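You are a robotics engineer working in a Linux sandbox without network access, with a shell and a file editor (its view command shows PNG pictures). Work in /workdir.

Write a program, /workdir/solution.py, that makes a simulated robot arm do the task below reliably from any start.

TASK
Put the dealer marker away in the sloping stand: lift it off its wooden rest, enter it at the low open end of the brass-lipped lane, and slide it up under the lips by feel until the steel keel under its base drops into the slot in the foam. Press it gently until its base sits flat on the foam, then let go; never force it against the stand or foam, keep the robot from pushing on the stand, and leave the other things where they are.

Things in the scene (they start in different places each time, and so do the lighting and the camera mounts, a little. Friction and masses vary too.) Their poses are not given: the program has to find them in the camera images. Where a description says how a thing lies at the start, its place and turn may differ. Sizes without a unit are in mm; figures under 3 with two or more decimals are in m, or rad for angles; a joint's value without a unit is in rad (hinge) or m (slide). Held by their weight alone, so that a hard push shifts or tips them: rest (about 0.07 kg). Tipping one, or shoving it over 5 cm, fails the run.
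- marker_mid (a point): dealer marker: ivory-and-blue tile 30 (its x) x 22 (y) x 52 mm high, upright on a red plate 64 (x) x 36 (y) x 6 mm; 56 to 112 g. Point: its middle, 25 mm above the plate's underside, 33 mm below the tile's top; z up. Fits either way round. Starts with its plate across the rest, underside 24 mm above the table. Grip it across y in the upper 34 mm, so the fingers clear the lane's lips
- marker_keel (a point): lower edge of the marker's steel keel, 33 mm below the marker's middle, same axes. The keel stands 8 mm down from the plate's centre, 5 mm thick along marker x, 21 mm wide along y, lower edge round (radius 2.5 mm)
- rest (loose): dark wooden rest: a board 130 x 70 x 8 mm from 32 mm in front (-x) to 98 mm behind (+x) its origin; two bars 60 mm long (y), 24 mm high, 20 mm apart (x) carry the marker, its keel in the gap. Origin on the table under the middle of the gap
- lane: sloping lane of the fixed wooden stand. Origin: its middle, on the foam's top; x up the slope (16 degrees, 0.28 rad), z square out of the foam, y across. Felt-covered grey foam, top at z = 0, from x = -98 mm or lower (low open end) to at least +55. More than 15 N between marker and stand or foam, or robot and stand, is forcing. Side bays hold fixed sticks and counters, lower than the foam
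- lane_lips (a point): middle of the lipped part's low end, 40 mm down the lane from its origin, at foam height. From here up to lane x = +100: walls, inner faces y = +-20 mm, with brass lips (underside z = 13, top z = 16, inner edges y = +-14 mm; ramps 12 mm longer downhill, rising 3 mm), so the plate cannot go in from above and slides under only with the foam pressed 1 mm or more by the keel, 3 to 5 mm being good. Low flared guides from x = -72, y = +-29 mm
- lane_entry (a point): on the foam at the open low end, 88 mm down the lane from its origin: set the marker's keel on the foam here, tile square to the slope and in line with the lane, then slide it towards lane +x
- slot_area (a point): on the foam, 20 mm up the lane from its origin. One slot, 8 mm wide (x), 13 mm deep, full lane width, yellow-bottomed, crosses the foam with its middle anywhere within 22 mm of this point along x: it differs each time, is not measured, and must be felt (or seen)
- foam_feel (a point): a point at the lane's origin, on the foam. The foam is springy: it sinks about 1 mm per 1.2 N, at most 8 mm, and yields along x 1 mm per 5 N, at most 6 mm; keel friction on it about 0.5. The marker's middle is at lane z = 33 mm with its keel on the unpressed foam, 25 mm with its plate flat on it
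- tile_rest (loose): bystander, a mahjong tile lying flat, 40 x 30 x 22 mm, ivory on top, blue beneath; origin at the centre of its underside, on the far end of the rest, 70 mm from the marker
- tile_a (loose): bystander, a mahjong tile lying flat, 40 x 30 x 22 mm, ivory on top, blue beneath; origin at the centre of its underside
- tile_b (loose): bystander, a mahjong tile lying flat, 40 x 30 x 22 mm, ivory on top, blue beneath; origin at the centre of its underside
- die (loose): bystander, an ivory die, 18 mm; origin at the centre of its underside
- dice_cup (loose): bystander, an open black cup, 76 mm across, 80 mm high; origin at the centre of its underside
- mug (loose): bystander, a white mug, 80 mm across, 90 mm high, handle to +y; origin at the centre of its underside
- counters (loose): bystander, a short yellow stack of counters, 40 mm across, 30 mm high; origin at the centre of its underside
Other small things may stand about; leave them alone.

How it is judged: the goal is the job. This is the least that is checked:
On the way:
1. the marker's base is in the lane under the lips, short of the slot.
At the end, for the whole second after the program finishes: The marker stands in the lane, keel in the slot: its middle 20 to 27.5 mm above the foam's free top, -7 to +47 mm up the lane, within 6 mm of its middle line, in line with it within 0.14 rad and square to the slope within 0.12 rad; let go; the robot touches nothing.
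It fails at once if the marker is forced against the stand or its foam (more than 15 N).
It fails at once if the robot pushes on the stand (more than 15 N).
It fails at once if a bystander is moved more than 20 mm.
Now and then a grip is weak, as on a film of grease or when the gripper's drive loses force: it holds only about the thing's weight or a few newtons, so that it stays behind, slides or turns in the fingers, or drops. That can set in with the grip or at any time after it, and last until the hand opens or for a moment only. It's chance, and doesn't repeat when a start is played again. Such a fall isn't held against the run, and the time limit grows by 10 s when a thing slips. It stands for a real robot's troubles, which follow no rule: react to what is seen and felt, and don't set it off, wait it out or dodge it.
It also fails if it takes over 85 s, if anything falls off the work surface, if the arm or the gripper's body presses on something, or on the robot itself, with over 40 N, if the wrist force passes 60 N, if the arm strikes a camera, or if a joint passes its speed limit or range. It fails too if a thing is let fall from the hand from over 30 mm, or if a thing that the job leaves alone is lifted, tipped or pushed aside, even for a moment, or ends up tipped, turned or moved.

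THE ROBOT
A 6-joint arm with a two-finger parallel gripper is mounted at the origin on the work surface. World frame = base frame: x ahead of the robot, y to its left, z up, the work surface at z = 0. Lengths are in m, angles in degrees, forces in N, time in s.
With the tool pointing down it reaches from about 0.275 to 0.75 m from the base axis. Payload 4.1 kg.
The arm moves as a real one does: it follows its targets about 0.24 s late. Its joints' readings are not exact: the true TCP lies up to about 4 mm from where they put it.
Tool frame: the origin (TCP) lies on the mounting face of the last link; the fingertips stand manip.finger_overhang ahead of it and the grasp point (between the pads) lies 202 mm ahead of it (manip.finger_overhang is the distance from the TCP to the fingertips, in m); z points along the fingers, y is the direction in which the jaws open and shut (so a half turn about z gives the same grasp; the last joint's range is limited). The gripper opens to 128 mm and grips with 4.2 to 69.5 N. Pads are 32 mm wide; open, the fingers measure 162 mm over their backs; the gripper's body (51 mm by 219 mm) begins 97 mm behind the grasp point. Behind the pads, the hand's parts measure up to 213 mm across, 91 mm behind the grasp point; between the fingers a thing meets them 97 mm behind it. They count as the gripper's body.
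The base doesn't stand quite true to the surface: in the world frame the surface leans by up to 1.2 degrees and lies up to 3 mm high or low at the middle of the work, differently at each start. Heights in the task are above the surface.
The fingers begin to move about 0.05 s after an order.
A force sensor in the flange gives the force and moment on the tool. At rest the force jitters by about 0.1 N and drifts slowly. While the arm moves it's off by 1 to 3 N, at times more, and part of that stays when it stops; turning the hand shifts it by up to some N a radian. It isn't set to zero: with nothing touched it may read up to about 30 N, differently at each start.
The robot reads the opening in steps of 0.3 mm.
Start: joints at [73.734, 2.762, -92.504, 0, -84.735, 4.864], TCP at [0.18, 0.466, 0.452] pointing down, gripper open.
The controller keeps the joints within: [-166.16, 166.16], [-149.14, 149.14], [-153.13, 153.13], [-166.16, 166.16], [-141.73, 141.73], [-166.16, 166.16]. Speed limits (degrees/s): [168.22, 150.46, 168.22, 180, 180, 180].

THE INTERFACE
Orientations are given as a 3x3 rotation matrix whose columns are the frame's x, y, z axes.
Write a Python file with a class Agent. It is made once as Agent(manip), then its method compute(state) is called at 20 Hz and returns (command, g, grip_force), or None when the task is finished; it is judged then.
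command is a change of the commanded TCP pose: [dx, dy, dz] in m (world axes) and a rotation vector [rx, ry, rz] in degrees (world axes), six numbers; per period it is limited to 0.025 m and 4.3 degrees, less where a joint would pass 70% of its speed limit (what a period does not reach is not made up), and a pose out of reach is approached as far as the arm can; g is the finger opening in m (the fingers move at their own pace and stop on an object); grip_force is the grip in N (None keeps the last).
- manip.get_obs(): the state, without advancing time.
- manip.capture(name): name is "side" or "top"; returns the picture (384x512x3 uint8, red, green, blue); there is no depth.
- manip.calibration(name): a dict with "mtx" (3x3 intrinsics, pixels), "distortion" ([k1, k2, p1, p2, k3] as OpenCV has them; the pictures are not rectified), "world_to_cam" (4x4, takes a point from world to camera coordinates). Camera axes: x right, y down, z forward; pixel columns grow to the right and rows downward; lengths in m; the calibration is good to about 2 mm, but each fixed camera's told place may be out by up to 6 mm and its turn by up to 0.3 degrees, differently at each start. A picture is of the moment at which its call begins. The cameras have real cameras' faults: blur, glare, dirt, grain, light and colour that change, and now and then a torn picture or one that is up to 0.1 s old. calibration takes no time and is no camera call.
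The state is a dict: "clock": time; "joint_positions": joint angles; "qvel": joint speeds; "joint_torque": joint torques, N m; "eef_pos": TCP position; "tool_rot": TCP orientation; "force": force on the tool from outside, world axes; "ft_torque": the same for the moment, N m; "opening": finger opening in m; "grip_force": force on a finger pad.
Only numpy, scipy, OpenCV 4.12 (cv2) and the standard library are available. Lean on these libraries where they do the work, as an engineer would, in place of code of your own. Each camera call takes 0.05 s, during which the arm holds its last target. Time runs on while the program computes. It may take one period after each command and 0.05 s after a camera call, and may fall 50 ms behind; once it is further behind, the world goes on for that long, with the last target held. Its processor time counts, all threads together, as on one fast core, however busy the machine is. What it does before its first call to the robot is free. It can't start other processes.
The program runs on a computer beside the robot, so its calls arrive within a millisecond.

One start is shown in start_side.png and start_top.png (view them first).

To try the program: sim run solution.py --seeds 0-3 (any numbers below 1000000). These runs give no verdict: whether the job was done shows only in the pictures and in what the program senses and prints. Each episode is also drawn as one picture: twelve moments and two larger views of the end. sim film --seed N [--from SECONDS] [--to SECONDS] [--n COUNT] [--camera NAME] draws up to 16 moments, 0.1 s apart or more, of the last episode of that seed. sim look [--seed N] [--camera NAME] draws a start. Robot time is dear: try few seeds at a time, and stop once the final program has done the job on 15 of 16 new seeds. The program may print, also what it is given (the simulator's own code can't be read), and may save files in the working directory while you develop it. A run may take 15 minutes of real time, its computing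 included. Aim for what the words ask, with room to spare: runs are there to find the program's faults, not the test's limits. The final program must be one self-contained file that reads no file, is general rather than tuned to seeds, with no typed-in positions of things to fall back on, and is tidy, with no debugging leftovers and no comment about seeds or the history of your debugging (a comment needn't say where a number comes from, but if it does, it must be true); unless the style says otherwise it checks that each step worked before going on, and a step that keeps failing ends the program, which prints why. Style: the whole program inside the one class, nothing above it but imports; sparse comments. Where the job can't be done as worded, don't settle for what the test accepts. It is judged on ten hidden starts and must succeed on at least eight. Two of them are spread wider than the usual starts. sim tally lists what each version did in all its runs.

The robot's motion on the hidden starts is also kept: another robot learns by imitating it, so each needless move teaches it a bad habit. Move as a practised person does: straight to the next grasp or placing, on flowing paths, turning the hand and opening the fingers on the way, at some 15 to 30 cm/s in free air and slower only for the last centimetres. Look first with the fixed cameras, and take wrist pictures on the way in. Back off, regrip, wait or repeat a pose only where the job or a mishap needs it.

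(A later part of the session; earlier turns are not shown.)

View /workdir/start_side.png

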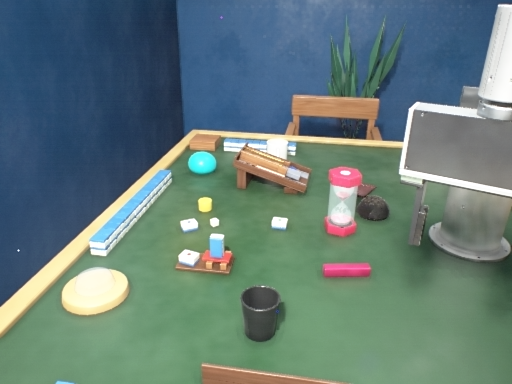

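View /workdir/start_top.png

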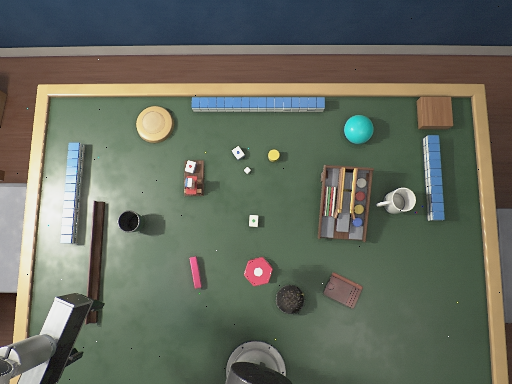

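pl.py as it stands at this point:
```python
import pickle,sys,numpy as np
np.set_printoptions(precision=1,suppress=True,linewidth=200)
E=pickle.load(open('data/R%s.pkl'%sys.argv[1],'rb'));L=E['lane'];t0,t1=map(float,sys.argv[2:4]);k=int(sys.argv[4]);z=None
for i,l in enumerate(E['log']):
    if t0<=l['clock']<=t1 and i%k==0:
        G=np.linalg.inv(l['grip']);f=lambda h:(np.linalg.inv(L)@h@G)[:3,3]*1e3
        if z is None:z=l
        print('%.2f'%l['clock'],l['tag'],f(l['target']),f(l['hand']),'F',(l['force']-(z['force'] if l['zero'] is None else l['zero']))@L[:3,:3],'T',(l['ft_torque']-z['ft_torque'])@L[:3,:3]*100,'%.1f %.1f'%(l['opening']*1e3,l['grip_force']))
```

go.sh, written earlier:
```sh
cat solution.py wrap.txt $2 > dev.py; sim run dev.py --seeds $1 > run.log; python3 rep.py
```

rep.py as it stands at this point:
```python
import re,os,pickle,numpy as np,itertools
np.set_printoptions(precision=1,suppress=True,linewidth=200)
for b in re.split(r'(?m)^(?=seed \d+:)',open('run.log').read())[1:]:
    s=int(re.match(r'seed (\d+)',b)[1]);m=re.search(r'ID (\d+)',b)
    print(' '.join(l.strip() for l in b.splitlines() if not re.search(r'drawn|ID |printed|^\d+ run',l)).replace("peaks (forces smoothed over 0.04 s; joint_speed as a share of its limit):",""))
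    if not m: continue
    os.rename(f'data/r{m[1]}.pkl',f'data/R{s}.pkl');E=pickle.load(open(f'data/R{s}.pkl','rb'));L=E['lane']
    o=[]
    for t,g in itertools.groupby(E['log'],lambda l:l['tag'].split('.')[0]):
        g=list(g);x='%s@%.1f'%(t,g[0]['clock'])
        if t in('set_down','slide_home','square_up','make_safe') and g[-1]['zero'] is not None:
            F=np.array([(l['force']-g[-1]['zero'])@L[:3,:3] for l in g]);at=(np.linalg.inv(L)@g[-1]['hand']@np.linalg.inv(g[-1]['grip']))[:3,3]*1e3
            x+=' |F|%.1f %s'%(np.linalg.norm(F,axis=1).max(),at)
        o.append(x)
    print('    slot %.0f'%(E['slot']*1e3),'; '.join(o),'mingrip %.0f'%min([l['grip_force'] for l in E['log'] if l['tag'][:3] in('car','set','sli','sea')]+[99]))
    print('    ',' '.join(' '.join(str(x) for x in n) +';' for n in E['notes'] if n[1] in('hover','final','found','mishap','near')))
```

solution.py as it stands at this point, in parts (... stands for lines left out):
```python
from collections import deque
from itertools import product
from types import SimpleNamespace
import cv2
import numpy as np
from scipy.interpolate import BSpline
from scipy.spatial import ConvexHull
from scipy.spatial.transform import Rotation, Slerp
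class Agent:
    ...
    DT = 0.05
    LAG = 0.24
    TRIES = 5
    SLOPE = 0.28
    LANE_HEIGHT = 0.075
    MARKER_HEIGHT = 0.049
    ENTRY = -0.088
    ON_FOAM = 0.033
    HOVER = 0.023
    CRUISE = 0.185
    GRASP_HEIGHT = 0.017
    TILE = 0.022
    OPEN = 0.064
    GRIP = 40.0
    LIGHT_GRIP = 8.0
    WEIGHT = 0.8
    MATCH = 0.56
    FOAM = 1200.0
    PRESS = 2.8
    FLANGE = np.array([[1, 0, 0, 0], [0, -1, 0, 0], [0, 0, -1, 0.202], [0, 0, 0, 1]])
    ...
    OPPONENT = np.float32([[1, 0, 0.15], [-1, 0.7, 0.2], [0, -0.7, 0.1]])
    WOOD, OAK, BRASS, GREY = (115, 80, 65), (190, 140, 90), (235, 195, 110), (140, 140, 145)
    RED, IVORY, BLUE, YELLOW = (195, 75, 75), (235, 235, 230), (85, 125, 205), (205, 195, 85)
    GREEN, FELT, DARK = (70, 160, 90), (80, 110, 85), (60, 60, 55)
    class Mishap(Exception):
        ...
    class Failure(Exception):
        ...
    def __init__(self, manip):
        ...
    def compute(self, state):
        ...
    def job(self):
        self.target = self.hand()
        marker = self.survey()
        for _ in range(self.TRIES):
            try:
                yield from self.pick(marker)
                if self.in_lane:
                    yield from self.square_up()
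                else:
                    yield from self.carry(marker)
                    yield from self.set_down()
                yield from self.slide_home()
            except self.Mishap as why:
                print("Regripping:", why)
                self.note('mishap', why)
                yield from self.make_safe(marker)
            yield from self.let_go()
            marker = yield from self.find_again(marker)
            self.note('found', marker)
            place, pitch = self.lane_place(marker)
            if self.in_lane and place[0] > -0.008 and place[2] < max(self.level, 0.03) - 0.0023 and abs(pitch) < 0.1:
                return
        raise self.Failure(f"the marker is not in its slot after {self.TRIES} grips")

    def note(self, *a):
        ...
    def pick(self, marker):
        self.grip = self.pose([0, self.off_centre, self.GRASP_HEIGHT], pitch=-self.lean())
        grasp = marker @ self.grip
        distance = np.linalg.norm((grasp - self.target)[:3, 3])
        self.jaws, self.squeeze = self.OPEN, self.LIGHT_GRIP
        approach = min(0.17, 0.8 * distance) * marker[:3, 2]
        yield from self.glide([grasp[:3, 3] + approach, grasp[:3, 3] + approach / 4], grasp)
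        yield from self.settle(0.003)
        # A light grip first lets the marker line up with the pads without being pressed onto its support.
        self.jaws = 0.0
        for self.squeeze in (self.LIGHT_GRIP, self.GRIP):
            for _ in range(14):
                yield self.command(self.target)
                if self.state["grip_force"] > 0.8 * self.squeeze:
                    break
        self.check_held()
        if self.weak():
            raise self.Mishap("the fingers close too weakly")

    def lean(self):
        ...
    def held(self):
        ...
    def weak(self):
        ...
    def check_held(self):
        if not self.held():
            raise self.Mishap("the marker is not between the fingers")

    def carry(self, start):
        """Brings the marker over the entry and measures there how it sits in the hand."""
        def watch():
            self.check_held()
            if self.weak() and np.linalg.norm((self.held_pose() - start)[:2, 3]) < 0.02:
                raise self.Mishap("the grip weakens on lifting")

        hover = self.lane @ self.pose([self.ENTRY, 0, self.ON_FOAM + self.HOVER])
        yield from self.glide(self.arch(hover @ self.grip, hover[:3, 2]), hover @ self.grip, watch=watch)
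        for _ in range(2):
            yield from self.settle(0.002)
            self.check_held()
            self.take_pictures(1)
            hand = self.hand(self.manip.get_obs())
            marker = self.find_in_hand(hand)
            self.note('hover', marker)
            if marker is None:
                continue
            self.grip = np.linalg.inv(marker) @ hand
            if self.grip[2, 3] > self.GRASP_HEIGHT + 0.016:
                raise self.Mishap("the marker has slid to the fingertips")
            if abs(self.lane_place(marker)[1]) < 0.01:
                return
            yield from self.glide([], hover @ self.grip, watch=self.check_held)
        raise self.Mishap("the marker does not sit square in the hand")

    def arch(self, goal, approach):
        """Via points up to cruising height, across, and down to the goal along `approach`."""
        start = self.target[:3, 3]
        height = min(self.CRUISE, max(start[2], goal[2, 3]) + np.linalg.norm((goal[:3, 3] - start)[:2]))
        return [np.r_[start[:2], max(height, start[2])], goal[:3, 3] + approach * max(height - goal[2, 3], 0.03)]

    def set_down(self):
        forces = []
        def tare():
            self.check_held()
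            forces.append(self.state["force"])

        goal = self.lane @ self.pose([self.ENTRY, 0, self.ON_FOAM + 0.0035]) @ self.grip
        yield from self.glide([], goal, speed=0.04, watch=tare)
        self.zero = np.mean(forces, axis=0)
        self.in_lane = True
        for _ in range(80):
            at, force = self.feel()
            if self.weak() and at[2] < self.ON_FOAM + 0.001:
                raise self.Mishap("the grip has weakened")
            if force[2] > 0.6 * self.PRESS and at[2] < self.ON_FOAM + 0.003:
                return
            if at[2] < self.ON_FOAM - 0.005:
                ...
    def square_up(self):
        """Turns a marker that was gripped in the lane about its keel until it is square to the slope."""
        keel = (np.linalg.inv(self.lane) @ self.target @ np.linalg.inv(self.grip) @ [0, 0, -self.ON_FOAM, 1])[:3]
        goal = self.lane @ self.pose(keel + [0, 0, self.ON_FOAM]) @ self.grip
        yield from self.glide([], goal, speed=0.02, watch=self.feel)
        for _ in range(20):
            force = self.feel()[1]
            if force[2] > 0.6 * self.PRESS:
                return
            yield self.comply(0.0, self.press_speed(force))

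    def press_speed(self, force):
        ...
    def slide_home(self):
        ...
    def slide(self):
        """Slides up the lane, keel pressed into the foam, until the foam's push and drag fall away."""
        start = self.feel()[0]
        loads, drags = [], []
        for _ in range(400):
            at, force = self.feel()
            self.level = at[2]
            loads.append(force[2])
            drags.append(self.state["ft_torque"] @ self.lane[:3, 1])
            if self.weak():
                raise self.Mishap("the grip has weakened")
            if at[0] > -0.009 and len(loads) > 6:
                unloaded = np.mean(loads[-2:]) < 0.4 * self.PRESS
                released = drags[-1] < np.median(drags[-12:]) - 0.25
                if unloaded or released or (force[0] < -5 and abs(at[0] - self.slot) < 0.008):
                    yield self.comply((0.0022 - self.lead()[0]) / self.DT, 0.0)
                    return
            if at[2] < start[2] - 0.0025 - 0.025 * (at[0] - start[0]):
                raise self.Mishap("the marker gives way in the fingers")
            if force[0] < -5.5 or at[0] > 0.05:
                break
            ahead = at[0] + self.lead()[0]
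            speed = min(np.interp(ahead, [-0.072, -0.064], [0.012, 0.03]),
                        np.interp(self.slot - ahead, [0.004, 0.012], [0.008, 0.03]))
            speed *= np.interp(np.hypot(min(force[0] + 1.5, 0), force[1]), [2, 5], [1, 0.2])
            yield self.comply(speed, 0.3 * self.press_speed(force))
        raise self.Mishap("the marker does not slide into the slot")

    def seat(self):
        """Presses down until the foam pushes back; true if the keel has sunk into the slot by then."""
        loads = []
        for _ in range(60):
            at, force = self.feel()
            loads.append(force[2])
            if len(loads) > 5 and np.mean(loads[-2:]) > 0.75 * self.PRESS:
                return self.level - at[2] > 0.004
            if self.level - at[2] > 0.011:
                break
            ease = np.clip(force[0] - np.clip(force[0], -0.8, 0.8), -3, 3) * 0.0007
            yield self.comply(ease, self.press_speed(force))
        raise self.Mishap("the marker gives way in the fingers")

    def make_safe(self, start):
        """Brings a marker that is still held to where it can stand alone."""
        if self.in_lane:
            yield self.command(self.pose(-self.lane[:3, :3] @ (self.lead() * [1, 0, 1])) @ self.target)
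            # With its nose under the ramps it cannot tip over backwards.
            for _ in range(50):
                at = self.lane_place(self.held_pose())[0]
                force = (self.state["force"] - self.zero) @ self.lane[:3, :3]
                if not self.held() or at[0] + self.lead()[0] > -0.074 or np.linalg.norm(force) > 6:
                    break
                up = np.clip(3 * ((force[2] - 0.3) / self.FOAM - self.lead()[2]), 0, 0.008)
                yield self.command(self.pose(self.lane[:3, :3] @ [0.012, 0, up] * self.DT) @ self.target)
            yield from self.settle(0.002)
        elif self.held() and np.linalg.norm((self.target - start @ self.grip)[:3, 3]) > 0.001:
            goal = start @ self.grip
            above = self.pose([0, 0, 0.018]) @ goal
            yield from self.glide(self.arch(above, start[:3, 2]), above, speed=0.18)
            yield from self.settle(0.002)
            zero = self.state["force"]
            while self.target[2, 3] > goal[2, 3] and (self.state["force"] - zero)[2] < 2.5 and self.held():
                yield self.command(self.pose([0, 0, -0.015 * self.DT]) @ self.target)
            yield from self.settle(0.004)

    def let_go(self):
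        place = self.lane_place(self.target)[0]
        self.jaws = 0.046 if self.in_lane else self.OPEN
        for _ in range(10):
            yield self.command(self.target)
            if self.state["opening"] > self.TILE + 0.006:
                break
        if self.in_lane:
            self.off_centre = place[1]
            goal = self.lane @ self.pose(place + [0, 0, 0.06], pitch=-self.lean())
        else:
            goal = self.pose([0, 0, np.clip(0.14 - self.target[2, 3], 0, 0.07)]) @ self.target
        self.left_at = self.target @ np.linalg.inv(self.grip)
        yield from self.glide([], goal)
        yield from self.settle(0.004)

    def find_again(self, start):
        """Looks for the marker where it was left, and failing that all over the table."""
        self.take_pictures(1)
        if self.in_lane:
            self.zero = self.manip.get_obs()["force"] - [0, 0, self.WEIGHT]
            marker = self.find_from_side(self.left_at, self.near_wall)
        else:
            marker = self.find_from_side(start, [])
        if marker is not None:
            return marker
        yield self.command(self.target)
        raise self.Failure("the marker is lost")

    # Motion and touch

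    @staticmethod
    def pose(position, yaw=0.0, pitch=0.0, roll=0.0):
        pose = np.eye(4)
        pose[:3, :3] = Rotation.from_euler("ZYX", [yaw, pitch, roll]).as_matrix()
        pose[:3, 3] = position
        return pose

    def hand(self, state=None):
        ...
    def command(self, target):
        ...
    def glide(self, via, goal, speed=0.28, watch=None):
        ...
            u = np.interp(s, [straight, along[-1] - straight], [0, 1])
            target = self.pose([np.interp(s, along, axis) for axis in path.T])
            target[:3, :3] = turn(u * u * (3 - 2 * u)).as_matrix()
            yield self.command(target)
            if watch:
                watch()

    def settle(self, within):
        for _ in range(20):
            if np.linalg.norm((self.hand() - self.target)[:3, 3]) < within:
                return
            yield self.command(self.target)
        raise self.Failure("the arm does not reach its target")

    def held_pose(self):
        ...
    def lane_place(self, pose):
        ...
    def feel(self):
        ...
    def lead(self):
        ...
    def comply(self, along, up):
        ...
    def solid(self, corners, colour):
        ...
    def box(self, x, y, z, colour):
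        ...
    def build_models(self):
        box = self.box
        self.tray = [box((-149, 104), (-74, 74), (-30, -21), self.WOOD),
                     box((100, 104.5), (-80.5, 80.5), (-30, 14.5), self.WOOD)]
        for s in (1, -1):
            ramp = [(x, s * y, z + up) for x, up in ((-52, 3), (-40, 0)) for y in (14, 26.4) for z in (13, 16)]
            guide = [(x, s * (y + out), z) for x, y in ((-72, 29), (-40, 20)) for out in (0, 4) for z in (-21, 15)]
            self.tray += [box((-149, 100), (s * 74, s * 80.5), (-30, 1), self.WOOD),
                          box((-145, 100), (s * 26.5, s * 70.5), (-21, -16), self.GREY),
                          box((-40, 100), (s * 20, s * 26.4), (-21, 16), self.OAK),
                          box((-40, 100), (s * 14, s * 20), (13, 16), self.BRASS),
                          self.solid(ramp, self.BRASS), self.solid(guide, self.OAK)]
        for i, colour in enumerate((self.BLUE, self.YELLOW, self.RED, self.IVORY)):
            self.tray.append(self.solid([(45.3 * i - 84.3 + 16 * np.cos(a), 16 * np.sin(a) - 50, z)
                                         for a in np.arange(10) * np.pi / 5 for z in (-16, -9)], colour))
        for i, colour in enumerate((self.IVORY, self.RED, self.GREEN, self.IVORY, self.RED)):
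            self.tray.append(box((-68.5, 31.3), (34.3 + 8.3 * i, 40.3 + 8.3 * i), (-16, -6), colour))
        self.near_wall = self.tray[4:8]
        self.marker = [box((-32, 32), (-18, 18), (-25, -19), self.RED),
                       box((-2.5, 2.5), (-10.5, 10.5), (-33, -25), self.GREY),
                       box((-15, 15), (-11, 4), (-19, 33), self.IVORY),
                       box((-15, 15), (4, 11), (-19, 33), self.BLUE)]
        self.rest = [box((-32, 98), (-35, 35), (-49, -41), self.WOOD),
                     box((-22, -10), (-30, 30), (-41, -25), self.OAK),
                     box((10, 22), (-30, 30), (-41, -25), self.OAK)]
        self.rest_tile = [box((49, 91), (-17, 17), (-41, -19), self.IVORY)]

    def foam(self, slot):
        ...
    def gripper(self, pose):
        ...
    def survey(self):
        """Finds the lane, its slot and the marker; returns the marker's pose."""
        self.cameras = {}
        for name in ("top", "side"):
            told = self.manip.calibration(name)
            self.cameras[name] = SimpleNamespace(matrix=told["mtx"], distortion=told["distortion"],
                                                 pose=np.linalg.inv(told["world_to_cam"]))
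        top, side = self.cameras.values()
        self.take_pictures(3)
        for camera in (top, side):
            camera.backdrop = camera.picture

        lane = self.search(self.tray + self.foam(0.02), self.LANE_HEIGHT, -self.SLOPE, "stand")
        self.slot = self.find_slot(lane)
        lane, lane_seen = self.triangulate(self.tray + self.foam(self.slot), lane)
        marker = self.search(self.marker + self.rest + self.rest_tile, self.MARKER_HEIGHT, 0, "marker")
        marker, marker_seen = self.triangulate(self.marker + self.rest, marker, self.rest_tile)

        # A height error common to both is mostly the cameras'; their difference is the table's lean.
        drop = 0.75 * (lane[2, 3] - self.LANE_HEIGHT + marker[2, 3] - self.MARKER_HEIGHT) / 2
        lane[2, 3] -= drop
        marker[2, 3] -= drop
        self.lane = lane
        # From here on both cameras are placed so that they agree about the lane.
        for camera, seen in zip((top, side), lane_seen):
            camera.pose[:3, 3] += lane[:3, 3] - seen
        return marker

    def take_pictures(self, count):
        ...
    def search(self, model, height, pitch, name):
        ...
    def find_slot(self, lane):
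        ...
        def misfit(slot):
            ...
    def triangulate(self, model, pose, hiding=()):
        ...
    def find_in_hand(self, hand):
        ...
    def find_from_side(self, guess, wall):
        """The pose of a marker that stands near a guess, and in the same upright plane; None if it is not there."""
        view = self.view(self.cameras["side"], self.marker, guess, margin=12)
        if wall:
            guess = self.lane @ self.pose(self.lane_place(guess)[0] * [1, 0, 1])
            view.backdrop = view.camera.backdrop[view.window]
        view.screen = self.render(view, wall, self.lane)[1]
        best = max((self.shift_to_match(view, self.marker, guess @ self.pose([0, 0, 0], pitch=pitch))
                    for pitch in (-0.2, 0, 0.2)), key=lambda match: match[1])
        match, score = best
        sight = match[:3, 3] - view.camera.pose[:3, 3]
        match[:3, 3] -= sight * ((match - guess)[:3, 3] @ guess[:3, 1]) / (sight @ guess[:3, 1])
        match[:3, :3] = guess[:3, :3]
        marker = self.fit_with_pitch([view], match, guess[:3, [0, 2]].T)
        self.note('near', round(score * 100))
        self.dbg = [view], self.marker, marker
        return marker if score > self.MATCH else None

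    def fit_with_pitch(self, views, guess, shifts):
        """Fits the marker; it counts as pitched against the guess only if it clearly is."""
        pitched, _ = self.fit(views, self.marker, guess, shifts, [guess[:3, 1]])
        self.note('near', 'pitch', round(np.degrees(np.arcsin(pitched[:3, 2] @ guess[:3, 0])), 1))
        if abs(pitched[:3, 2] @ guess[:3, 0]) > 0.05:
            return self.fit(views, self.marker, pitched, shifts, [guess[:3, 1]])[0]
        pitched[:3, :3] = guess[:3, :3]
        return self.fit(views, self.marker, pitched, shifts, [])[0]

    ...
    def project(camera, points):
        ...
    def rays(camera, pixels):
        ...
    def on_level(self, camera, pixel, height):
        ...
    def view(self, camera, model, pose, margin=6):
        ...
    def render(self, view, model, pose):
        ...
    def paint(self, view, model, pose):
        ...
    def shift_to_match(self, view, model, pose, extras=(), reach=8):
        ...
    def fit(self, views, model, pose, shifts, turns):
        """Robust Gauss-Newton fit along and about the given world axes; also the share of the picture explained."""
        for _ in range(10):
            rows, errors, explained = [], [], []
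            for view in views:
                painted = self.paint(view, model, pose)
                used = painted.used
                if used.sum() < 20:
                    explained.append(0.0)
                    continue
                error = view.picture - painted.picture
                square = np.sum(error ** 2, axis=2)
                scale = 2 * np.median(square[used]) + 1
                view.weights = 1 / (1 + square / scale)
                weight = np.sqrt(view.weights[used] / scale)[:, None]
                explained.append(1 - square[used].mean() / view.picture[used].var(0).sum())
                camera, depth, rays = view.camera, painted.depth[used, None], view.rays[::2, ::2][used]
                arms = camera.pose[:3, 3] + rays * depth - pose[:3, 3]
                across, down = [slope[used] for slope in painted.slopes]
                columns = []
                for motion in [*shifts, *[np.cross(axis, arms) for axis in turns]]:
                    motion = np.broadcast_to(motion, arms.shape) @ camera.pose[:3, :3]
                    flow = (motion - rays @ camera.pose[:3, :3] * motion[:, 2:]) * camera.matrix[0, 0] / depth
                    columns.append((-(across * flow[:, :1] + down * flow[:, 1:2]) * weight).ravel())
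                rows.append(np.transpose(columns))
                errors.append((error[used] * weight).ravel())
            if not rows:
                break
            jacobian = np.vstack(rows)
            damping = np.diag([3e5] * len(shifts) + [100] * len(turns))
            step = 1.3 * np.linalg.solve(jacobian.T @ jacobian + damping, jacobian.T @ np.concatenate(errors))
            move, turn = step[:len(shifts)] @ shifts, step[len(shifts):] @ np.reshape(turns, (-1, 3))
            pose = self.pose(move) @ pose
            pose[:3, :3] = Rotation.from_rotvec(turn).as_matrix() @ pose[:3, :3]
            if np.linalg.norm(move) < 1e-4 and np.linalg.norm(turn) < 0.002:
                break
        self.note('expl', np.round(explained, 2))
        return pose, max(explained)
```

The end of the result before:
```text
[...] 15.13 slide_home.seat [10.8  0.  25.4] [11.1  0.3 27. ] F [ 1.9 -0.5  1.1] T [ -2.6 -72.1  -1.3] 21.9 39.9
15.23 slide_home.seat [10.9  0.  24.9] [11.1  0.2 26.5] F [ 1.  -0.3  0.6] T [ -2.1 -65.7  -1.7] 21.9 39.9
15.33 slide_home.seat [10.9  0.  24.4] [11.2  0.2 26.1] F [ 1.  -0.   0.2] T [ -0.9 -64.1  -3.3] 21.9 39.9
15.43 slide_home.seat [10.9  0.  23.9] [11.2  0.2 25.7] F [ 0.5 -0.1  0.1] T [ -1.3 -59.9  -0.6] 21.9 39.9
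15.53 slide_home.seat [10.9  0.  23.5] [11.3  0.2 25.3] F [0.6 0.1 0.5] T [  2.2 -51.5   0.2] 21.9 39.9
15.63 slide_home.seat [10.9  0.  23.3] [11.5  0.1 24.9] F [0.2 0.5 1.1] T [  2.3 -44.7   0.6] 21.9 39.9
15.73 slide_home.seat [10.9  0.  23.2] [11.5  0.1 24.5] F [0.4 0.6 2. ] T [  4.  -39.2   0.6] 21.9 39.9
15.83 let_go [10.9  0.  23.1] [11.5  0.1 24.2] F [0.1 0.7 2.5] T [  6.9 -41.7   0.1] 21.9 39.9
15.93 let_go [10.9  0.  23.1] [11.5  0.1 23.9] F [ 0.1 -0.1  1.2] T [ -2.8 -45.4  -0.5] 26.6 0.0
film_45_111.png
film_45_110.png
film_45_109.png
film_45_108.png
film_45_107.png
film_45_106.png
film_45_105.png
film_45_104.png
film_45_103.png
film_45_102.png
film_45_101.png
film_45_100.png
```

```bash
cd /workdir; python3 - <<'E'
s=open('solution.py').read()
def rep(a,b):
    global s
    assert s.count(a)==1,(s.count(a),a)
    s=s.replace(a,b)
rep('''        approach = min(0.17, 0.8 * distance) * marker[:3, 2]
        yield from self.glide([grasp[:3, 3] + approach, grasp[:3, 3] + approach / 4], grasp)
''','''        approach = min(0.165, 0.8 * distance) * marker[:3, 2]
        above = grasp[:3, 3] + approach
        bend = above + (self.target[:3, 3] - above) * min(0.5, 0.2 / distance)
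        yield from self.glide([bend, above, grasp[:3, 3] + approach / 20], grasp)
''')
rep('''        for self.squeeze in (self.LIGHT_GRIP, self.GRIP):
            for _ in range(14):
                yield self.command(self.target)
                if self.state["grip_force"] > 0.8 * self.squeeze:
                    break
''','''        yield from self.hold(0.8, until=self.held)
        yield from self.hold(0.1)
        self.squeeze = self.GRIP
        yield from self.hold(0.4, until=lambda: not self.weak())
''')
rep('''        for _ in range(10):
            yield self.command(self.target)
            if self.state["opening"] > self.TILE + 0.006:
                break
        if self.in_lane:
            self.off_centre = place[1]
''','''        if self.in_lane and self.held():
            self.off_centre = place[1]
        yield from self.hold(0.8, until=lambda: self.state["opening"] > self.TILE + 0.006)
        if self.in_lane:
''')
rep('''        for _ in range(20):
            if np.linalg.norm((self.hand() - self.target)[:3, 3]) < within:
                return
            yield self.command(self.target)
        raise self.Failure("the arm does not reach its target")
''','''        def error():
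            return np.linalg.norm((self.hand() - self.target)[:3, 3])

        yield from self.hold(0.7, until=lambda: error() < within)
        if error() > 0.008:
            raise self.Failure("the arm does not reach its target")
''')
rep('''    def settle(self''','''    def hold(self, seconds, until=lambda: False):
        for _ in range(round(seconds / self.DT)):
            if until():
                return
            yield self.command(self.target)

    def settle(self''')
rep("(0.0022 - self.lead()[0])","(0.003 - self.lead()[0])")
rep("-3, 3) * 0.0007","-3, 3) * 0.001")
rep("guess[:3, 0]) > 0.05:","guess[:3, 0]) > 0.075:")
rep("at[2] < self.ON_FOAM - 0.005","at[2] < self.ON_FOAM - 0.0065")
rep("at[2] < self.ON_FOAM + 0.003:","at[2] < self.ON_FOAM + 0.004:")
rep('''        if self.in_lane:
            yield self.command(self.pose(-self''','''        if not self.held():
            x, y, z = self.lane_place(self.held_pose())[0]
            self.in_lane = -0.11 < x < 0.06 and abs(y) < 0.015 and z < 0.08
        elif self.in_lane:
            yield self.command(self.pose(-self''')
rep("elif self.held() and np.linalg","elif np.linalg")
a=s.index("        self.take_pictures(1)\n        if self.in_lane:");b=s.index("    # Motion and touch")
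s=s[:a]+'''        self.take_pictures(1)
        if self.in_lane:
            self.zero = self.manip.get_obs()["force"] - [0, 0, self.WEIGHT]
            x, _, z = self.lane_place(self.left_at)[0]
            marker = self.find_from_side(self.lane @ self.pose([x, 0, min(z, self.ON_FOAM)]), self.near_wall)
            if marker is not None:
                return marker
        else:
            marker = self.find_from_side(start, [])
            if marker is not None and np.abs(marker - start)[:3, 3].max() < 0.005:
                return marker
        # The hand draws in towards the base, out of the top camera's way.
        x, y, z = self.target[:3, 3]
        bearing = np.arctan2(y, x)
        clear = self.pose([0.33 * np.cos(bearing), 0.33 * np.sin(bearing), 0.25], yaw=bearing)
        yield from self.glide([[x, y, max(z, 0.25)]], clear)
        yield from self.settle(0.02)
        self.take_pictures(3)
        self.in_lane = False
        return self.find_on_table()

'''+s[b:]
rep('''            guess = self.lane @ self.pose(self.lane_place(guess)[0] * [1, 0, 1])
''','')
rep('''    def fit_with_pitch(''','''    def find_on_table(self):
        """The pose of a marker that stands wherever the top picture has turned red."""
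        top, side = self.cameras.values()
        before = top.backdrop[..., 0].copy()
        cv2.circle(before, self.project(top, self.first_seen)[0].astype(int), 16, 0, -1)
        pixel = cv2.minMaxLoc(cv2.GaussianBlur(top.picture[..., 0] - np.maximum(before, 0), (0, 0), 4))[3]
        place = self.on_level(top, pixel, 0.8 * self.MARKER_HEIGHT)
        heading = np.arctan2(place[1], place[0])
        view = self.view(top, self.marker, self.pose(place), margin=16)
        matches = [(*self.shift_to_match(view, model, self.pose(place, heading + yaw)), model)
                   for model in self.either_way for yaw in np.radians(np.arange(-84, 91, 12))]
        marker, _, self.marker = max(matches, key=lambda match: match[1])
        marker, _ = self.triangulate(self.marker, marker)
        views = [self.view(camera, self.marker, marker) for camera in (top, side)]
        marker, _ = self.fit(views, self.marker, marker, np.eye(3), [[0, 0, 1], marker[:3, 1]])
        score = min(self.shift_to_match(view, self.marker, marker, reach=1)[1] for view in views)
        self.note('near', 'table', round(score * 100), marker[:3, 3] * 1e3)
        self.dbg = views, self.marker, marker
        if score < self.MATCH or marker[2, 2] < 0.9:
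            raise self.Failure("the marker has fallen over, or stands where it cannot be seen")
        return marker

    def fit_with_pitch(''')
a=s.index("        self.marker = [box");b=s.index("        self.rest = [")
s=s[:a]+'''        self.either_way = [[box((-32, 32), (-18, 18), (-25, -19), self.RED),
                            box((-2.5, 2.5), (-10.5, 10.5), (-33, -25), self.GREY),
                            box((-15, 15), (-11 * s, 4 * s), (-19, 33), self.IVORY),
                            box((-15, 15), (4 * s, 11 * s), (-19, 33), self.BLUE)] for s in (1, -1)]
        self.marker = self.either_way[0]
'''+s[b:]
rep('''        marker, marker_seen = self.triangulate(self.marker + self.rest, marker, self.rest_tile)
''','''        view = self.view(side, self.marker, marker, margin=12)
        self.marker = max(self.either_way, key=lambda model: self.shift_to_match(view, model, marker)[1])
        marker, _ = self.triangulate(self.marker + self.rest, marker, self.rest_tile)
''')
rep("        self.lane = lane\n","        self.lane, self.first_seen = lane, marker[:3, 3]\n")
open('solution.py','w').write(s)
E
cat > fault.txt <<'E'
    # injected faults, chosen by the first digits of the camera's place
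    def compute_(s,st): pass
    def fault(s,r):
        import json
        n='%08d'%int(abs(s.manip.calibration('top')['world_to_cam'][2,3])*1e7)
        if not hasattr(s,'fs'): s.fs=dict(json.load(open('faults.json'))[n],t=None,done=False)
        f=s.fs;tag=s.log[-1]['tag'];t=s.state['clock']
        if f['t'] is None and f['tag'] in tag: f['t']=t+f['after']
        s.on=False
        if f['t'] is None or t<f['t'] or f['done']: return r
        if r[1]>.03 or t>f['t']+f['len']: f['done']=True;return r
        s.on=f.get('hide')
        return r[0],f.get('g',r[1]),4.2
    on=False
    def weak(s): return False if s.on or (getattr(s,'fs',{}).get('hide') and s.fs['t'] and 0<s.state['clock']-s.fs['t']-s.fs['len']<.3) else super().weak()
E
cat > mk.py <<'E'
import json,pickle,sys
F=eval(sys.argv[1]);o={}
for s,f in F.items():
    E=pickle.load(open(f'data/R{s}.pkl','rb'));o['%08d'%int(abs(E['cal']['top']['world_to_cam'][2,3])*1e7)]=f
json.dump(o,open('faults.json','w'))
E
python3 mk.py "{100:dict(tag='carry',after=0,len=.9,g=.024),101:dict(tag='slide',after=2.5,len=99),102:dict(tag='slide',after=0,len=99,hide=1),103:dict(tag='carry',after=1.2,len=99),104:dict(tag='carry',after=1.3,len=.3,g=.024),105:dict(tag='carry',after=0.1,len=99)}"; bash go.sh 100-105 fault.txt
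```

```text
seed 100: ran (23.0 s, 0.8 s of it while the program computed)  {'wrist_N': 9.57, 'joint_speed': 0.32} Regripping: the grip weakens on lifting
Traceback (most recent call last):
  File "/workdir/rep.py", line 7, in <module>
    os.rename(f'data/r{m[1]}.pkl',f'data/R{s}.pkl');E=pickle.load(open(f'data/R{s}.pkl','rb'));L=E['lane']
                                                      ~~~~~~~~~~~^^^^^^^^^^^^^^^^^^^^^^^^^^^^^
ModuleNotFoundError: No module named 'program'
```

```bash
cd /workdir; sed -i "s/self.note('mishap', why)/self.note('mishap', str(why))/" solution.py; cat > program.py <<'E'
class Agent:
    class Mishap(Exception): pass
E
sed -i "s/^    os.rename(f'data\/r{m\[1\]}.pkl',f'data\/R{s}.pkl');/    os.path.exists(f'data\/r{m[1]}.pkl') and os.rename(f'data\/r{m[1]}.pkl',f'data\/R{s}.pkl');/" rep.py; python3 rep.py
```

```text
seed 100: ran (23.0 s, 0.8 s of it while the program computed)  {'wrist_N': 9.57, 'joint_speed': 0.32} Regripping: the grip weakens on lifting
    slot 21 pick@0.0; carry@5.9; make_safe@6.0; let_go@7.0; pick@8.0; carry@9.6; set_down@12.3 |F|1.9 [-87.6   0.1  33.5]; slide_home@14.2 |F|4.4 [19.2  0.1 24.7]; let_go@20.6 mingrip 40
     5.95 mishap the grip weakens on lifting; 8.0 near pitch 1.3; 8.0 near 83; 8.0 found [ 104.6 -340.8  -53.1] [14.5 15.6  4. ]; 12.35 near [72. 78.] [6.5 3.3 2.5 2.5]; 12.35 near pitch 1.9; 12.35 hover [-88.5  -5.1  52.6] [-0.1 -0.1  0. ]; 21.6 near pitch 0.8; 21.6 near 83; 21.6 found [19.9 -0.  25.9] [0. 0. 0.];
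seed 101: ran (21.83 s, 0.58 s of it while the program computed)  {'wrist_N': 12.26, 'joint_speed': 0.31} Regripping: the grip has weakened
    slot 12 pick@0.0; carry@4.3; set_down@7.1 |F|1.5 [-87.5   0.2  30.5]; slide_home@9.6 |F|5.1 [-46.7   0.1  29.2]; make_safe@12.1 |F|3.9 [-44.4   0.3  29.1]; let_go@12.5; pick@13.5; square_up@15.0 |F|2.3 [-50.9   0.1  31.3]; slide_home@15.1 |F|4.9 [11.1  0.1 24.4]; let_go@19.3 mingrip 40
     7.12 near [86. 81.] [ 0.  -3.2  0.   0. ]; 7.12 near pitch -0.8; 7.12 hover [-85.8  -1.   56.1] [ 0.  -0.1 -0. ]; 12.12 mishap the grip has weakened; 13.53 near pitch -0.7; 13.53 near 81; 13.53 found [-51.7   0.   30.4] [0. 0. 0.]; 20.38 near pitch -2.4; 20.38 near 80; 20.38 found [10.   0.  23.7] [0. 0. 0.];
seed 102: ran (27.08 s, 0.88 s of it while the program computed)  {'wrist_N': 42.56, 'joint_speed': 0.41} Regripping: the grip weakens on lifting Regripping: the marker gives way in the fingers
    slot 5 pick@0.0; carry@5.8; make_safe@5.8; let_go@7.3; pick@8.4; carry@10.0; set_down@13.3 |F|1.5 [-87.5   0.3  32.3]; slide_home@15.2 |F|4.1 [-17.7   0.   28.1]; make_safe@18.7 |F|5.0 [-16.5  -0.1  27.9]; let_go@18.8; pick@19.8; square_up@21.4 |F|2.1 [-31.1   0.6  33.9]; slide_home@21.4 |F|4.0 [ 6.   0.4 26.8]; let_go@24.6 mingrip 4
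     5.83 mishap the grip weakens on lifting; 8.43 near pitch -0.3; 8.43 near 80; 8.43 found [  82.7 -459.1  -51.6] [33.9 13.4  8.9]; 13.28 near [77. 85.] [-3.2  3.2  2.1  8.6]; 13.28 near pitch -0.8; 13.28 hover [-91.5   5.5  51.6] [-0.  -0.1  0.1]; 18.73 mishap the marker gives way in the fingers; 19.83 near pitch 0.4; 19.83 near 84; 19.83 found [-31.8   0.   32.9] [-0.  0. -0.]; 25.63 near pitch -0.1; 25.63 near 84; 25.63 found [ 4.1  0.  25.1] [-0.  0. -0.];
seed 103: ran (20.9 s, 0.65 s of it while the program computed)  {'wrist_N': 12.16, 'joint_speed': 0.46} Regripping: the grip has weakened
    slot 1 pick@0.0; carry@4.5; set_down@7.3 |F|1.4 [-87.6   0.   34.2]; make_safe@9.0 |F|2.4 [-76.8   0.6  33.8]; let_go@10.2; pick@11.3; square_up@12.8 |F|2.5 [-79.3   0.4  31.9]; slide_home@13.3 |F|5.1 [ 0.4 -0.  24.5]; let_go@18.4 mingrip 4
     7.35 near [87. 78.] [-9.7 -6.5 -6.1  6.1]; 7.35 near pitch -0.6; 7.35 hover [-80.5   7.2  52.8] [ 0.  -0.1 -0. ]; 9.0 mishap the grip has weakened; 11.3 near pitch -6.5; 11.3 near 84; 11.3 found [-83.3  -0.   30.9] [-0.  -6.6  0. ]; 19.5 near pitch -0.3; 19.5 near 81; 19.5 found [-2.2 -0.  23.9] [0. 0. 0.];
seed 104: ran (10.82 s, 0.77 s of it while the program computed)  {'wrist_N': 12.65, 'joint_speed': 0.42} Regripping: the marker is not between the fingers Stopped: the arm does not reach its target
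    slot 10 pick@0.0; carry@5.7; let_go@7.5; find_again@7.9 mingrip 0
     7.52 mishap the marker is not between the fingers; 7.87 near pitch -3.5; 7.87 near 21;
seed 105: ran (25.25 s, 0.8 s of it while the program computed)  {'wrist_N': 11.86, 'joint_speed': 0.26} Regripping: the grip weakens on lifting
    slot 21 pick@0.0; carry@5.9; make_safe@6.0; let_go@8.1; pick@9.3; carry@10.9; set_down@14.2 |F|1.4 [-87.8  -0.   32.6]; slide_home@16.2 |F|3.9 [20.2  0.  23. ]; let_go@22.7 mingrip 40
     6.03 mishap the grip weakens on lifting; 9.28 near pitch 1.2; 9.28 near 85; 9.28 found [-106.2 -558.9    1.9] [-18.6  15.2  -5. ]; 14.18 near [85. 83.] [-6.7  3.3  2.2  2.2]; 14.18 near pitch -0.5; 14.18 hover [-88.3   6.   59.7] [-0.1 -0.1  0.1]; 23.77 near pitch 0.2; 23.77 near 81; 23.77 found [18.8  0.  24.2] [0. 0. 0.];
```

```bash
cd /workdir; python3 pl.py 102 5.3 10.3 2; python3 pl.py 104 7.2 11 3; python3 - <<'E'
import pickle,numpy as np
np.set_printoptions(precision=1,suppress=True,linewidth=200)
for s in range(100,106):
    g=pickle.load(open(f'data/R{s}.pkl','rb'))['log']
    F=np.array([l['force'] for l in g]);d=np.linalg.norm(F[3:]-F[:-3],axis=1);i=d.argmax()
    print(s,g[i]['tag'],'%.2f'%g[i]['clock'],F[i+3]-F[i])
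E
sim film --seed 104 --from 7 --to 10.8 --n 8 --camera side
```

```text
5.33 pick.hold [  81.8 -459.5  -53.1] [  82.7 -459.4  -50.6] F [0. 0. 0.] T [0. 0. 0.] 63.9 0.0
5.43 pick.hold [  81.8 -459.5  -53.1] [  83.  -459.3  -51.2] F [-0.2  0.2  0.6] T [ 0.2  0.4 -0.1] 59.3 0.0
5.53 pick.hold [  81.8 -459.5  -53.1] [  83.2 -459.3  -51.5] F [0.3 0.2 0.3] T [-1.6 -0.5  0.3] 41.2 0.0
5.63 pick.hold [  81.8 -459.5  -53.1] [  83.  -459.2  -51.8] F [-0.  -1.1  5.7] T [-6.2 14.8  5.7] 21.9 8.2
5.73 pick.hold [  81.8 -459.5  -53.1] [  83.1 -459.2  -51.9] F [ 3.  -1.2  9.8] T [-13.7   3.9   6.1] 21.9 8.0
5.83 make_safe.glide [  82.3 -459.5  -51.4] [  82.9 -459.2  -52. ] F [0.1 0.3 1.9] T [12.3  5.8 -4.6] 21.9 16.9
5.93 make_safe.glide [  83.7 -459.5  -46.3] [  82.7 -459.1  -52.2] F [-0.1 -0.7  0.7] T [-1.8 -3.   2.1] 21.9 2.7
6.03 make_safe.glide [  86.7 -459.5  -36. ] [  82.3 -459.   -52. ] F [-0.2 -0.4 -0.3] T [-0.8 -3.8  0.1] 21.9 2.6
6.13 make_safe.glide [  90.3 -459.5  -23.3] [  81.3 -458.8  -49.7] F [-0.3 -0.3 -1.9] T [-2.8 -0.8  1. ] 21.9 2.6
6.23 make_safe.glide [  91.3 -459.5  -20.1] [  83.2 -458.7  -42.7] F [-2.  -0.2 -0.8] T [-2.7  0.3 -1.9] 21.9 2.6
6.33 make_safe.glide [  89.1 -459.5  -27.7] [  88.  -459.   -31.5] F [-1.4  0.3 -1.9] T [-0.6  1.9 -0.4] 14.0 0.0
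6.43 make_safe.glide [  87.6 -459.5  -32.9] [  93.8 -459.5  -22.8] F [-0.1 -0.9  0.4] T [-1.1 -2.   0.7] 1.8 0.0
6.53 make_safe.glide [  86.9 -459.5  -35.4] [  93.9 -459.5  -22.6] F [ 0.3 -0.9  1.2] T [-0.7 -1.   0. ] 0.6 0.0
6.63 make_safe.settle.hold [  86.8 -459.5  -35.8] [  90.  -459.2  -28.1] F [ 0.2  0.4 -0.6] T [-0.8  0.2 -0.2] 0.6 0.0
6.73 make_safe.settle.hold [  86.8 -459.5  -35.8] [  86.3 -458.8  -33.4] F [10.1  2.1 37. ] T [ 48.7  -9.7 -14.8] 0.6 22.7
6.83 make_safe.settle.hold [  86.8 -459.5  -35.8] [  87.1 -459.1  -33.5] F [ 0.1  0.  15.3] T [ 6.4 89.2 -2.4] 0.6 7.3
6.93 make_safe.settle.hold [  86.8 -459.5  -35.8] [  87.6 -459.2  -33.8] F [ 3.   0.6 29.3] T [ 13.5 131.6  -6.4] 0.6 14.6
7.03 make_safe.settle.hold [  86.8 -459.5  -35.8] [  87.6 -459.2  -33.8] F [ 2.3  0.5 29.6] T [ 14.  153.1  -5.8] 0.6 14.8
7.13 make_safe.settle.hold [  86.8 -459.5  -35.8] [  87.6 -459.2  -33.8] F [ 2.1  0.4 30.3] T [ 15.2 160.8  -6.5] 0.6 14.9
7.23 make_safe.settle.hold [  86.8 -459.5  -35.8] [  87.7 -459.2  -33.8] F [ 1.9  0.6 30.4] T [ 16.1 163.6  -7.6] 0.6 15.0
7.33 let_go.hold [  86.8 -459.5  -35.8] [  87.7 -459.2  -33.8] F [ 1.8  0.5 30.3] T [ 14.1 166.7  -5.7] 0.6 15.0
7.43 let_go.hold [  86.8 -459.5  -35.8] [  88.3 -459.8  -34. ] F [ 5.2 -4.2 22.8] T [-104.1   65.9   36.8] 5.0 11.9
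7.53 let_go.hold [  86.8 -459.5  -35.8] [  89.  -460.3  -33.8] F [ 6.8 -5.  37.5] T [-78.2 144.   33.6] 23.4 18.8
7.63 let_go.glide [  87.6 -459.5  -32.9] [  88.9 -460.2  -33.8] F [ 4.2 -0.2 26.1] T [ 28.6 130.6  -1.9] 44.4 12.7
7.73 let_go.glide [  90.1 -459.5  -24.3] [  88.  -459.3  -34.5] F [0.7 1.6 9.8] T [ 55.1  71.3 -14.1] 60.7 5.2
7.83 let_go.glide [  93.9 -459.5  -11.1] [  86.7 -458.8  -34.4] F [1.1 0.8 1.9] T [21.6  1.8 -7.6] 63.7 1.2
7.93 let_go.glide [  97.1 -459.5    0.4] [  85.7 -458.5  -30.8] F [-0.8  0.5 -1.8] T [-1.1  1.8  0.2] 63.9 0.0
8.03 let_go.glide [  99.6 -459.5    8.9] [  88.9 -458.6  -21.1] F [-0.8  0.  -2.2] T [-0.4  2.4 -0.3] 63.9 0.0
8.13 let_go.glide [ 101.3 -459.5   14.7] [  95.3 -459.    -8. ] F [ 0.6 -0.3 -0. ] T [-1.7  0.   0.7] 63.9 0.0
8.23 let_go.glide [ 102.1 -459.5   17.5] [ 100.2 -459.3    3.4] F [ 0.5  0.2 -0.3] T [0.  0.6 0.7] 63.9 0.0
8.33 let_go.settle.hold [ 102.2 -459.5   17.9] [ 102.1 -459.2   10.8] F [0.4 0.3 0. ] T [ 0.5 -0.3  0.8] 63.9 0.0
8.43 pick.glide [ 102.  -459.5   17.1] [ 102.3 -459.1   14.7] F [ 0.  -0.3 -0.6] T [-0.5  1.4 -0.6] 63.9 0.0
8.63 pick.glide [ 100.6 -459.3   11.3] [ 101.8 -458.9   16.8] F [-0.3 -0.4 -0.1] T [ 0.4  0.7 -0.7] 63.9 0.0
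8.73 pick.glide [  97.5 -459.2   -0.2] [ 101.8 -458.9   16.9] F [-0.5 -0.2 -0.1] T [-0.2  3.   0.6] 63.9 0.0
8.83 pick.glide [  93.1 -459.1  -15.6] [ 102.9 -459.2   15.1] F [-0.7  0.7  0.8] T [-0.5 -0.3  0.6] 63.9 0.0
8.93 pick.glide [  89.4 -459.1  -28.6] [ 101.8 -459.3    7.9] F [ 0.4 -0.7  3.2] T [ 0.2 -1.4  0.9] 63.9 0.0
9.03 pick.glide [  86.5 -459.1  -38.7] [  97.1 -459.1   -5. ] F [ 0.3 -0.7  1.4] T [-0.2 -1.7  0.3] 63.9 0.0
9.13 pick.glide [  84.4 -459.1  -45.9] [  91.2 -458.7  -19.3] F [ 0.6 -0.9  0.8] T [-0.7 -0.3  0.8] 63.9 0.0
9.23 pick.glide [  83.2 -459.1  -50.2] [  87.  -458.5  -31.3] F [-0.9 -1.5 -0.7] T [-2.2  1.2 -0.8] 63.9 0.0
9.33 pick.glide [  82.7 -459.1  -51.6] [  85.1 -458.5  -39.9] F [0.1 0.6 1.6] T [ 0.8 -2.5 -1.3] 63.9 0.0
9.43 pick.settle.hold [  82.7 -459.1  -51.6] [  84.3 -458.6  -45.4] F [ 0.1  1.  -1. ] T [ 0.5 -0.1 -0.1] 63.9 0.0
9.53 pick.settle.hold [  82.7 -459.1  -51.6] [  83.8 -458.7  -48.4] F [-0.  -0.  -0.3] T [-0.2 -1.4 -1.4] 63.9 0.0
9.63 pick.hold [  82.7 -459.1  -51.6] [  83.8 -458.7  -49.7] F [-0.7  0.3  0.1] T [-0.5 -0.8 -1.6] 63.9 0.0
9.73 pick.hold [  82.7 -459.1  -51.6] [  84.  -458.8  -50.1] F [-0.1  0.3  0.8] T [ 0.9 -0.1  0.3] 50.8 0.0
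9.83 pick.hold [  82.7 -459.1  -51.6] [  84.  -458.8  -50.4] F [-0.1  0.4  1.1] T [-3.2 -2.8  1.8] 30.7 0.0
9.93 pick.hold [  82.7 -459.1  -51.6] [  83.9 -458.8  -50.5] F [1.4 1.  8.5] T [11.3 18.1 -4.6] 21.9 8.0
10.03 carry.glide [  83.  -459.1  -50.6] [  83.9 -458.8  -50.5] F [1.4 1.3 9.3] T [17.2 18.6 -6.5] 21.9 40.0
10.13 carry.glide [  84.5 -459.   -45.2] [  83.9 -458.8  -50.5] F [1.4 1.3 9.1] T [19.  18.3 -6. ] 21.9 40.0
10.23 carry.glide [  87.1 -457.6  -33.9] [  83.9 -458.8  -50.5] F [1.2 1.3 2.8] T [ 13.2 -20.1  -3.4] 21.9 40.0
7.22 carry.glide [ -35.2 -162.6  103. ] [  -9.2 -235.   101. ] F [0. 0. 0.] T [0. 0. 0.] 23.9 0.0
7.37 carry.glide [ -48.  -122.8  103.6] [ -21.9 -195.4  104.4] F [-0.4  0.9 -2.5] T [-1.1  6.2 -0. ] 23.9 0.0
7.52 let_go.hold [-56.5 -96.4 102.7] [ -34.8 -155.7  106.4] F [2.1 0.6 1.5] T [-0.9 10.8 -0.4] 10.8 0.0
7.67 let_go.hold [-56.5 -96.4 102.7] [ -47.4 -117.5  106.9] F [ 1.2  1.7 -0.4] T [12.2 16.7  2. ] 16.9 0.0
7.82 let_go.settle.hold [-56.5 -96.4 102.7] [-54.4 -99.4 106. ] F [ 0.2  2.5 -1. ] T [ 5.9 16.6  0.9] 47.6 0.0
8.07 find_again.glide [-55.  -96.6 109.2] [-55.  -97.7 104. ] F [1.3 0.1 0.8] T [-3.1 13.9  1. ] 63.9 0.0
8.22 find_again.glide [-55.5 -99.8 128.7] [-55.8 -97.9 104.1] F [0.9 0.9 0.4] T [-1.2 14.8 -0.5] 63.9 0.0
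8.37 find_again.glide [ -70.5 -111.7  155.8] [-55.9 -99.3 113. ] F [ 0.   1.5 -1. ] T [ 0.3 11.3 -0.7] 63.9 0.0
8.52 find_again.glide [-100.5 -130.4  179.3] [ -60.2 -103.5  134.4] F [ 1.   1.1 -0.7] T [ 2.8  2.3 -3. ] 63.9 0.0
8.67 find_again.glide [-132.1 -149.1  195.7] [ -78.7 -115.9  160.6] F [1.1 0.6 1.4] T [-0.7  5.3 -0.5] 63.9 0.0
8.82 find_again.glide [-159.1 -164.8  206.9] [-104.8 -133.9  183.1] F [2.1 1.  1.2] T [-8.2 -3.8  1. ] 63.9 0.0
8.97 find_again.glide [-180.6 -177.3  214.5] [-132.4 -151.1  198.1] F [1.  2.1 1.2] T [ -9.3 -16.4  -2.4] 63.9 0.0
9.12 find_again.glide [-196.3 -186.4  219.6] [-157.9 -165.5  208.3] F [0.9 0.1 1.9] T [ -7.3 -24.   -4.7] 63.9 0.0
9.27 find_again.glide [-206.5 -192.4  222.7] [-179.2 -177.4  215.9] F [2.6 2.6 0.7] T [ -7.2 -26.8  -5.5] 63.9 0.0
9.42 find_again.glide [-210.9 -194.9  224. ] [-194.6 -186.4  221.6] F [1.  1.3 0.1] T [ -9.  -26.3  -4.7] 63.9 0.0
100 pick.hold 5.65 [-1.5  0.   9.5]
101 carry.glide 4.42 [  1.3  -0.4 -13.5]
102 make_safe.settle.hold 6.63 [-8.   5.4 50.6]
103 carry.glide 4.65 [  3.2  -0.  -13. ]
104 carry.glide 5.82 [  1.5   1.  -14.7]
105 carry.glide 5.97 [  1.9  -1.1 -12.9]
picture: /workdir/pics/part_0_104.png
```

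View /workdir/pics/part_0_104.png

```bash
cd /workdir; python3 - <<'E'
import pickle,numpy as np
np.set_printoptions(precision=1,suppress=True,linewidth=200)
g=pickle.load(open(f'data/R104.pkl','rb'))['log']
for l in g[-50::4]: print('%.2f'%l['clock'],l['target'][:3,3]*1e3,l['hand'][:3,3]*1e3,l['joint_positions'],l['qvel'])
for s in range(100,112):
    g=pickle.load(open(f'data/R{s}.pkl','rb'))['log'];J=np.array([l['joint_positions'] for l in g]);print(s,J.min(0),J.max(0),np.round([(l['hand']-l['target'])[:3,3]*1e3 for l in g if 'let_go.hold' in l['tag']][-1],1))
E
```

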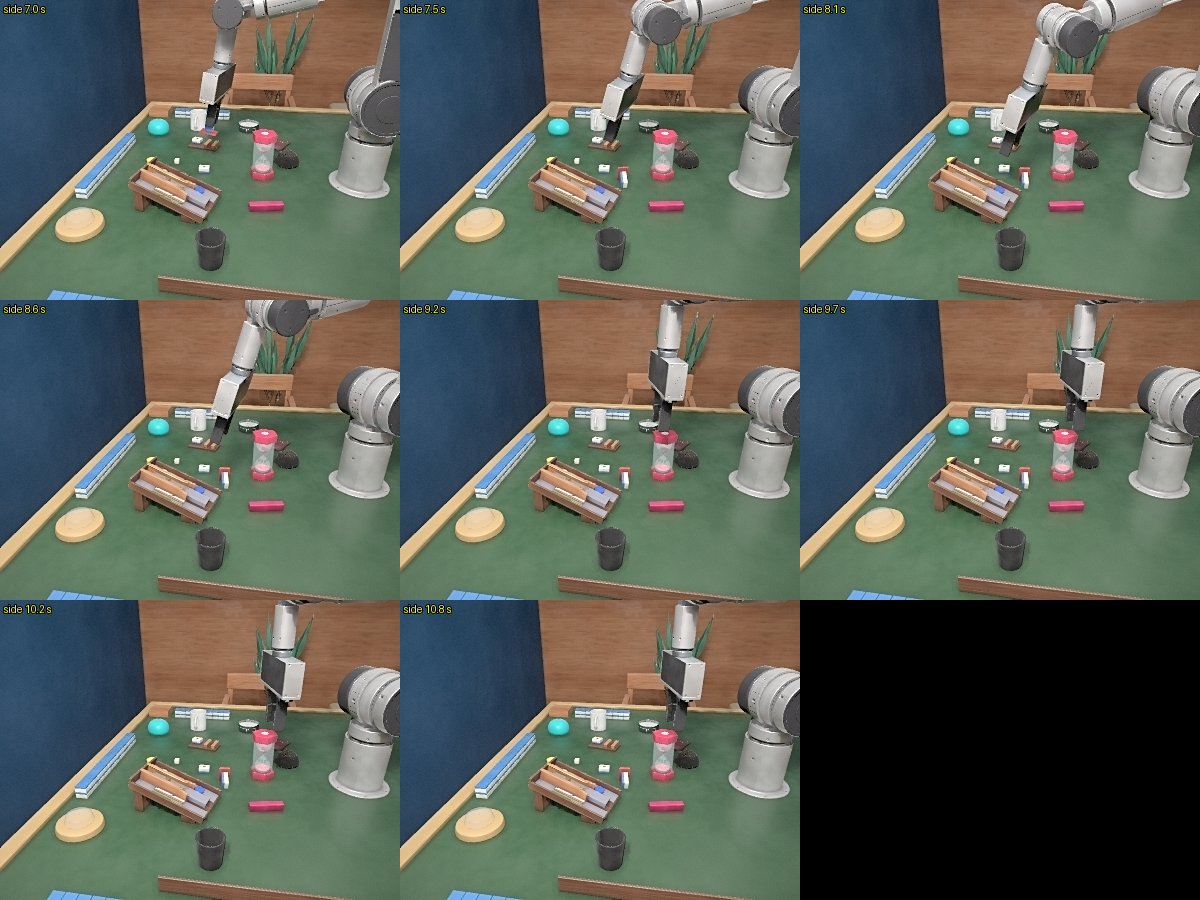

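```text
6.92 [526.3  -5.1 183.7] [536.9 -81.2 181.7] [  -3.4    3.6 -100.3   -1.1  -68.8    7.7] [ 33.3 -24.5 -23.   -6.7   9.6  37.6]
7.12 [520.6  50.5 183.1] [530.7 -25.9 186.6] [   3.7   -0.8 -104.8   -2.8  -66.5   15.9] [ 37.5 -19.5 -21.  -11.1  12.2  43.9]
7.32 [515.5 106.2 180.1] [524.5  29.6 187.3] [  11.5   -4.  -108.5   -5.5  -64.1   25.2] [ 40.3 -12.  -16.  -15.2  11.7  48.7]
7.52 [512.3 147.7 175.6] [518.9  85.2 185.3] [  19.6   -5.5 -111.    -8.8  -62.    35.2] [ 40.6  -2.1  -8.5 -17.5   9.3  50.3]
7.72 [512.3 147.7 175.6] [513.8 134.7 181. ] [  26.6   -5.1 -111.9  -11.7  -60.6   43.5] [21.   3.4 -1.6 -8.4  3.9 24.1]
8.02 [512.2 147.6 178.6] [513.  146.2 177.6] [  28.4   -4.6 -112.1  -12.8  -60.1   46.3] [ 0.3  0.8 -0.4 -0.9  0.4  2.1]
8.22 [505.4 145.7 200.9] [512.1 146.1 177.2] [  28.5   -4.5 -112.1  -12.8  -60.2   46.4] [ 0.7 -0.7  1.4 -0.  -5.1 -0. ]
8.42 [469.8 135.4 228.8] [507.5 145.2 191.4] [  28.7   -5.7 -111.4  -12.7  -62.3   46. ] [  1.7 -13.7   3.2   2.7 -16.4  -5.2]
8.62 [419.4 120.9 242.8] [482.4 139.7 219. ] [  28.5   -9.9 -111.2  -10.6  -67.3   41. ] [ -6.7 -24.5   0.9  20.3 -33.8 -51.7]
8.82 [377.1 108.7 247.9] [438.9 125.9 239.9] [  26.   -13.7 -110.4   -5.7  -75.    27.1] [-14.8 -12.    6.1  24.3 -40.3 -75.4]
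9.02 [345.9  99.7 249.6] [396.2 113.  248. ] [  23.7  -15.6 -109.9   -2.   -82.    14.3] [ -7.5 -10.1  -2.7  12.5 -27.7 -47.3]
9.22 [326.  94. 250.] [360.8 103.4 250.6] [  23.   -18.6 -111.6   -0.5  -86.     8.5] [ -0.1 -19.5 -13.3   3.5 -12.8 -13.1]
9.42 [317.8  91.6 250. ] [335.4  96.2 252.2] [  23.1  -22.5 -114.2   -0.1  -87.8    7.4] [  1.5 -16.7 -11.2   0.7  -6.   -1.2]
100 [ -16.5  -12.3 -115.   -17.2  -84.7  -20.3] [ 73.7  35.9 -67.4   0.7 -49.9  55.5] [0.1 0.  0.5]
101 [ -26.8  -25.8 -130.4   -0.9  -84.7  -34. ] [ 73.7  14.8 -92.6   9.7 -53.1  23.9] [0.3 0.2 0.8]
102 [ -16.9  -15.7 -119.1  -15.8  -85.3  -43.2] [ 73.7  25.4 -82.    0.6 -54.3  61.7] [0.3 0.3 0.9]
103 [ -33.2  -24.  -131.9   -0.8  -84.7  -55.8] [ 73.7  17.9 -90.3  20.3 -52.3  39.6] [0.3 0.2 0.8]
104 [ -19.   -23.2 -114.8  -12.8  -88.   -14.8] [ 73.7  22.7 -85.7   0.4 -60.   46.4] [  1.6 -13.    5.3]
105 [ -25.7  -22.6 -116.1  -18.9  -85.6  -14.7] [ 73.7  21.  -88.3   0.8 -44.6  49.9] [0.1 0.  0.5]
Traceback (most recent call last):
  File "<stdin>", line 6, in <module>
IndexError: list index out of range
```

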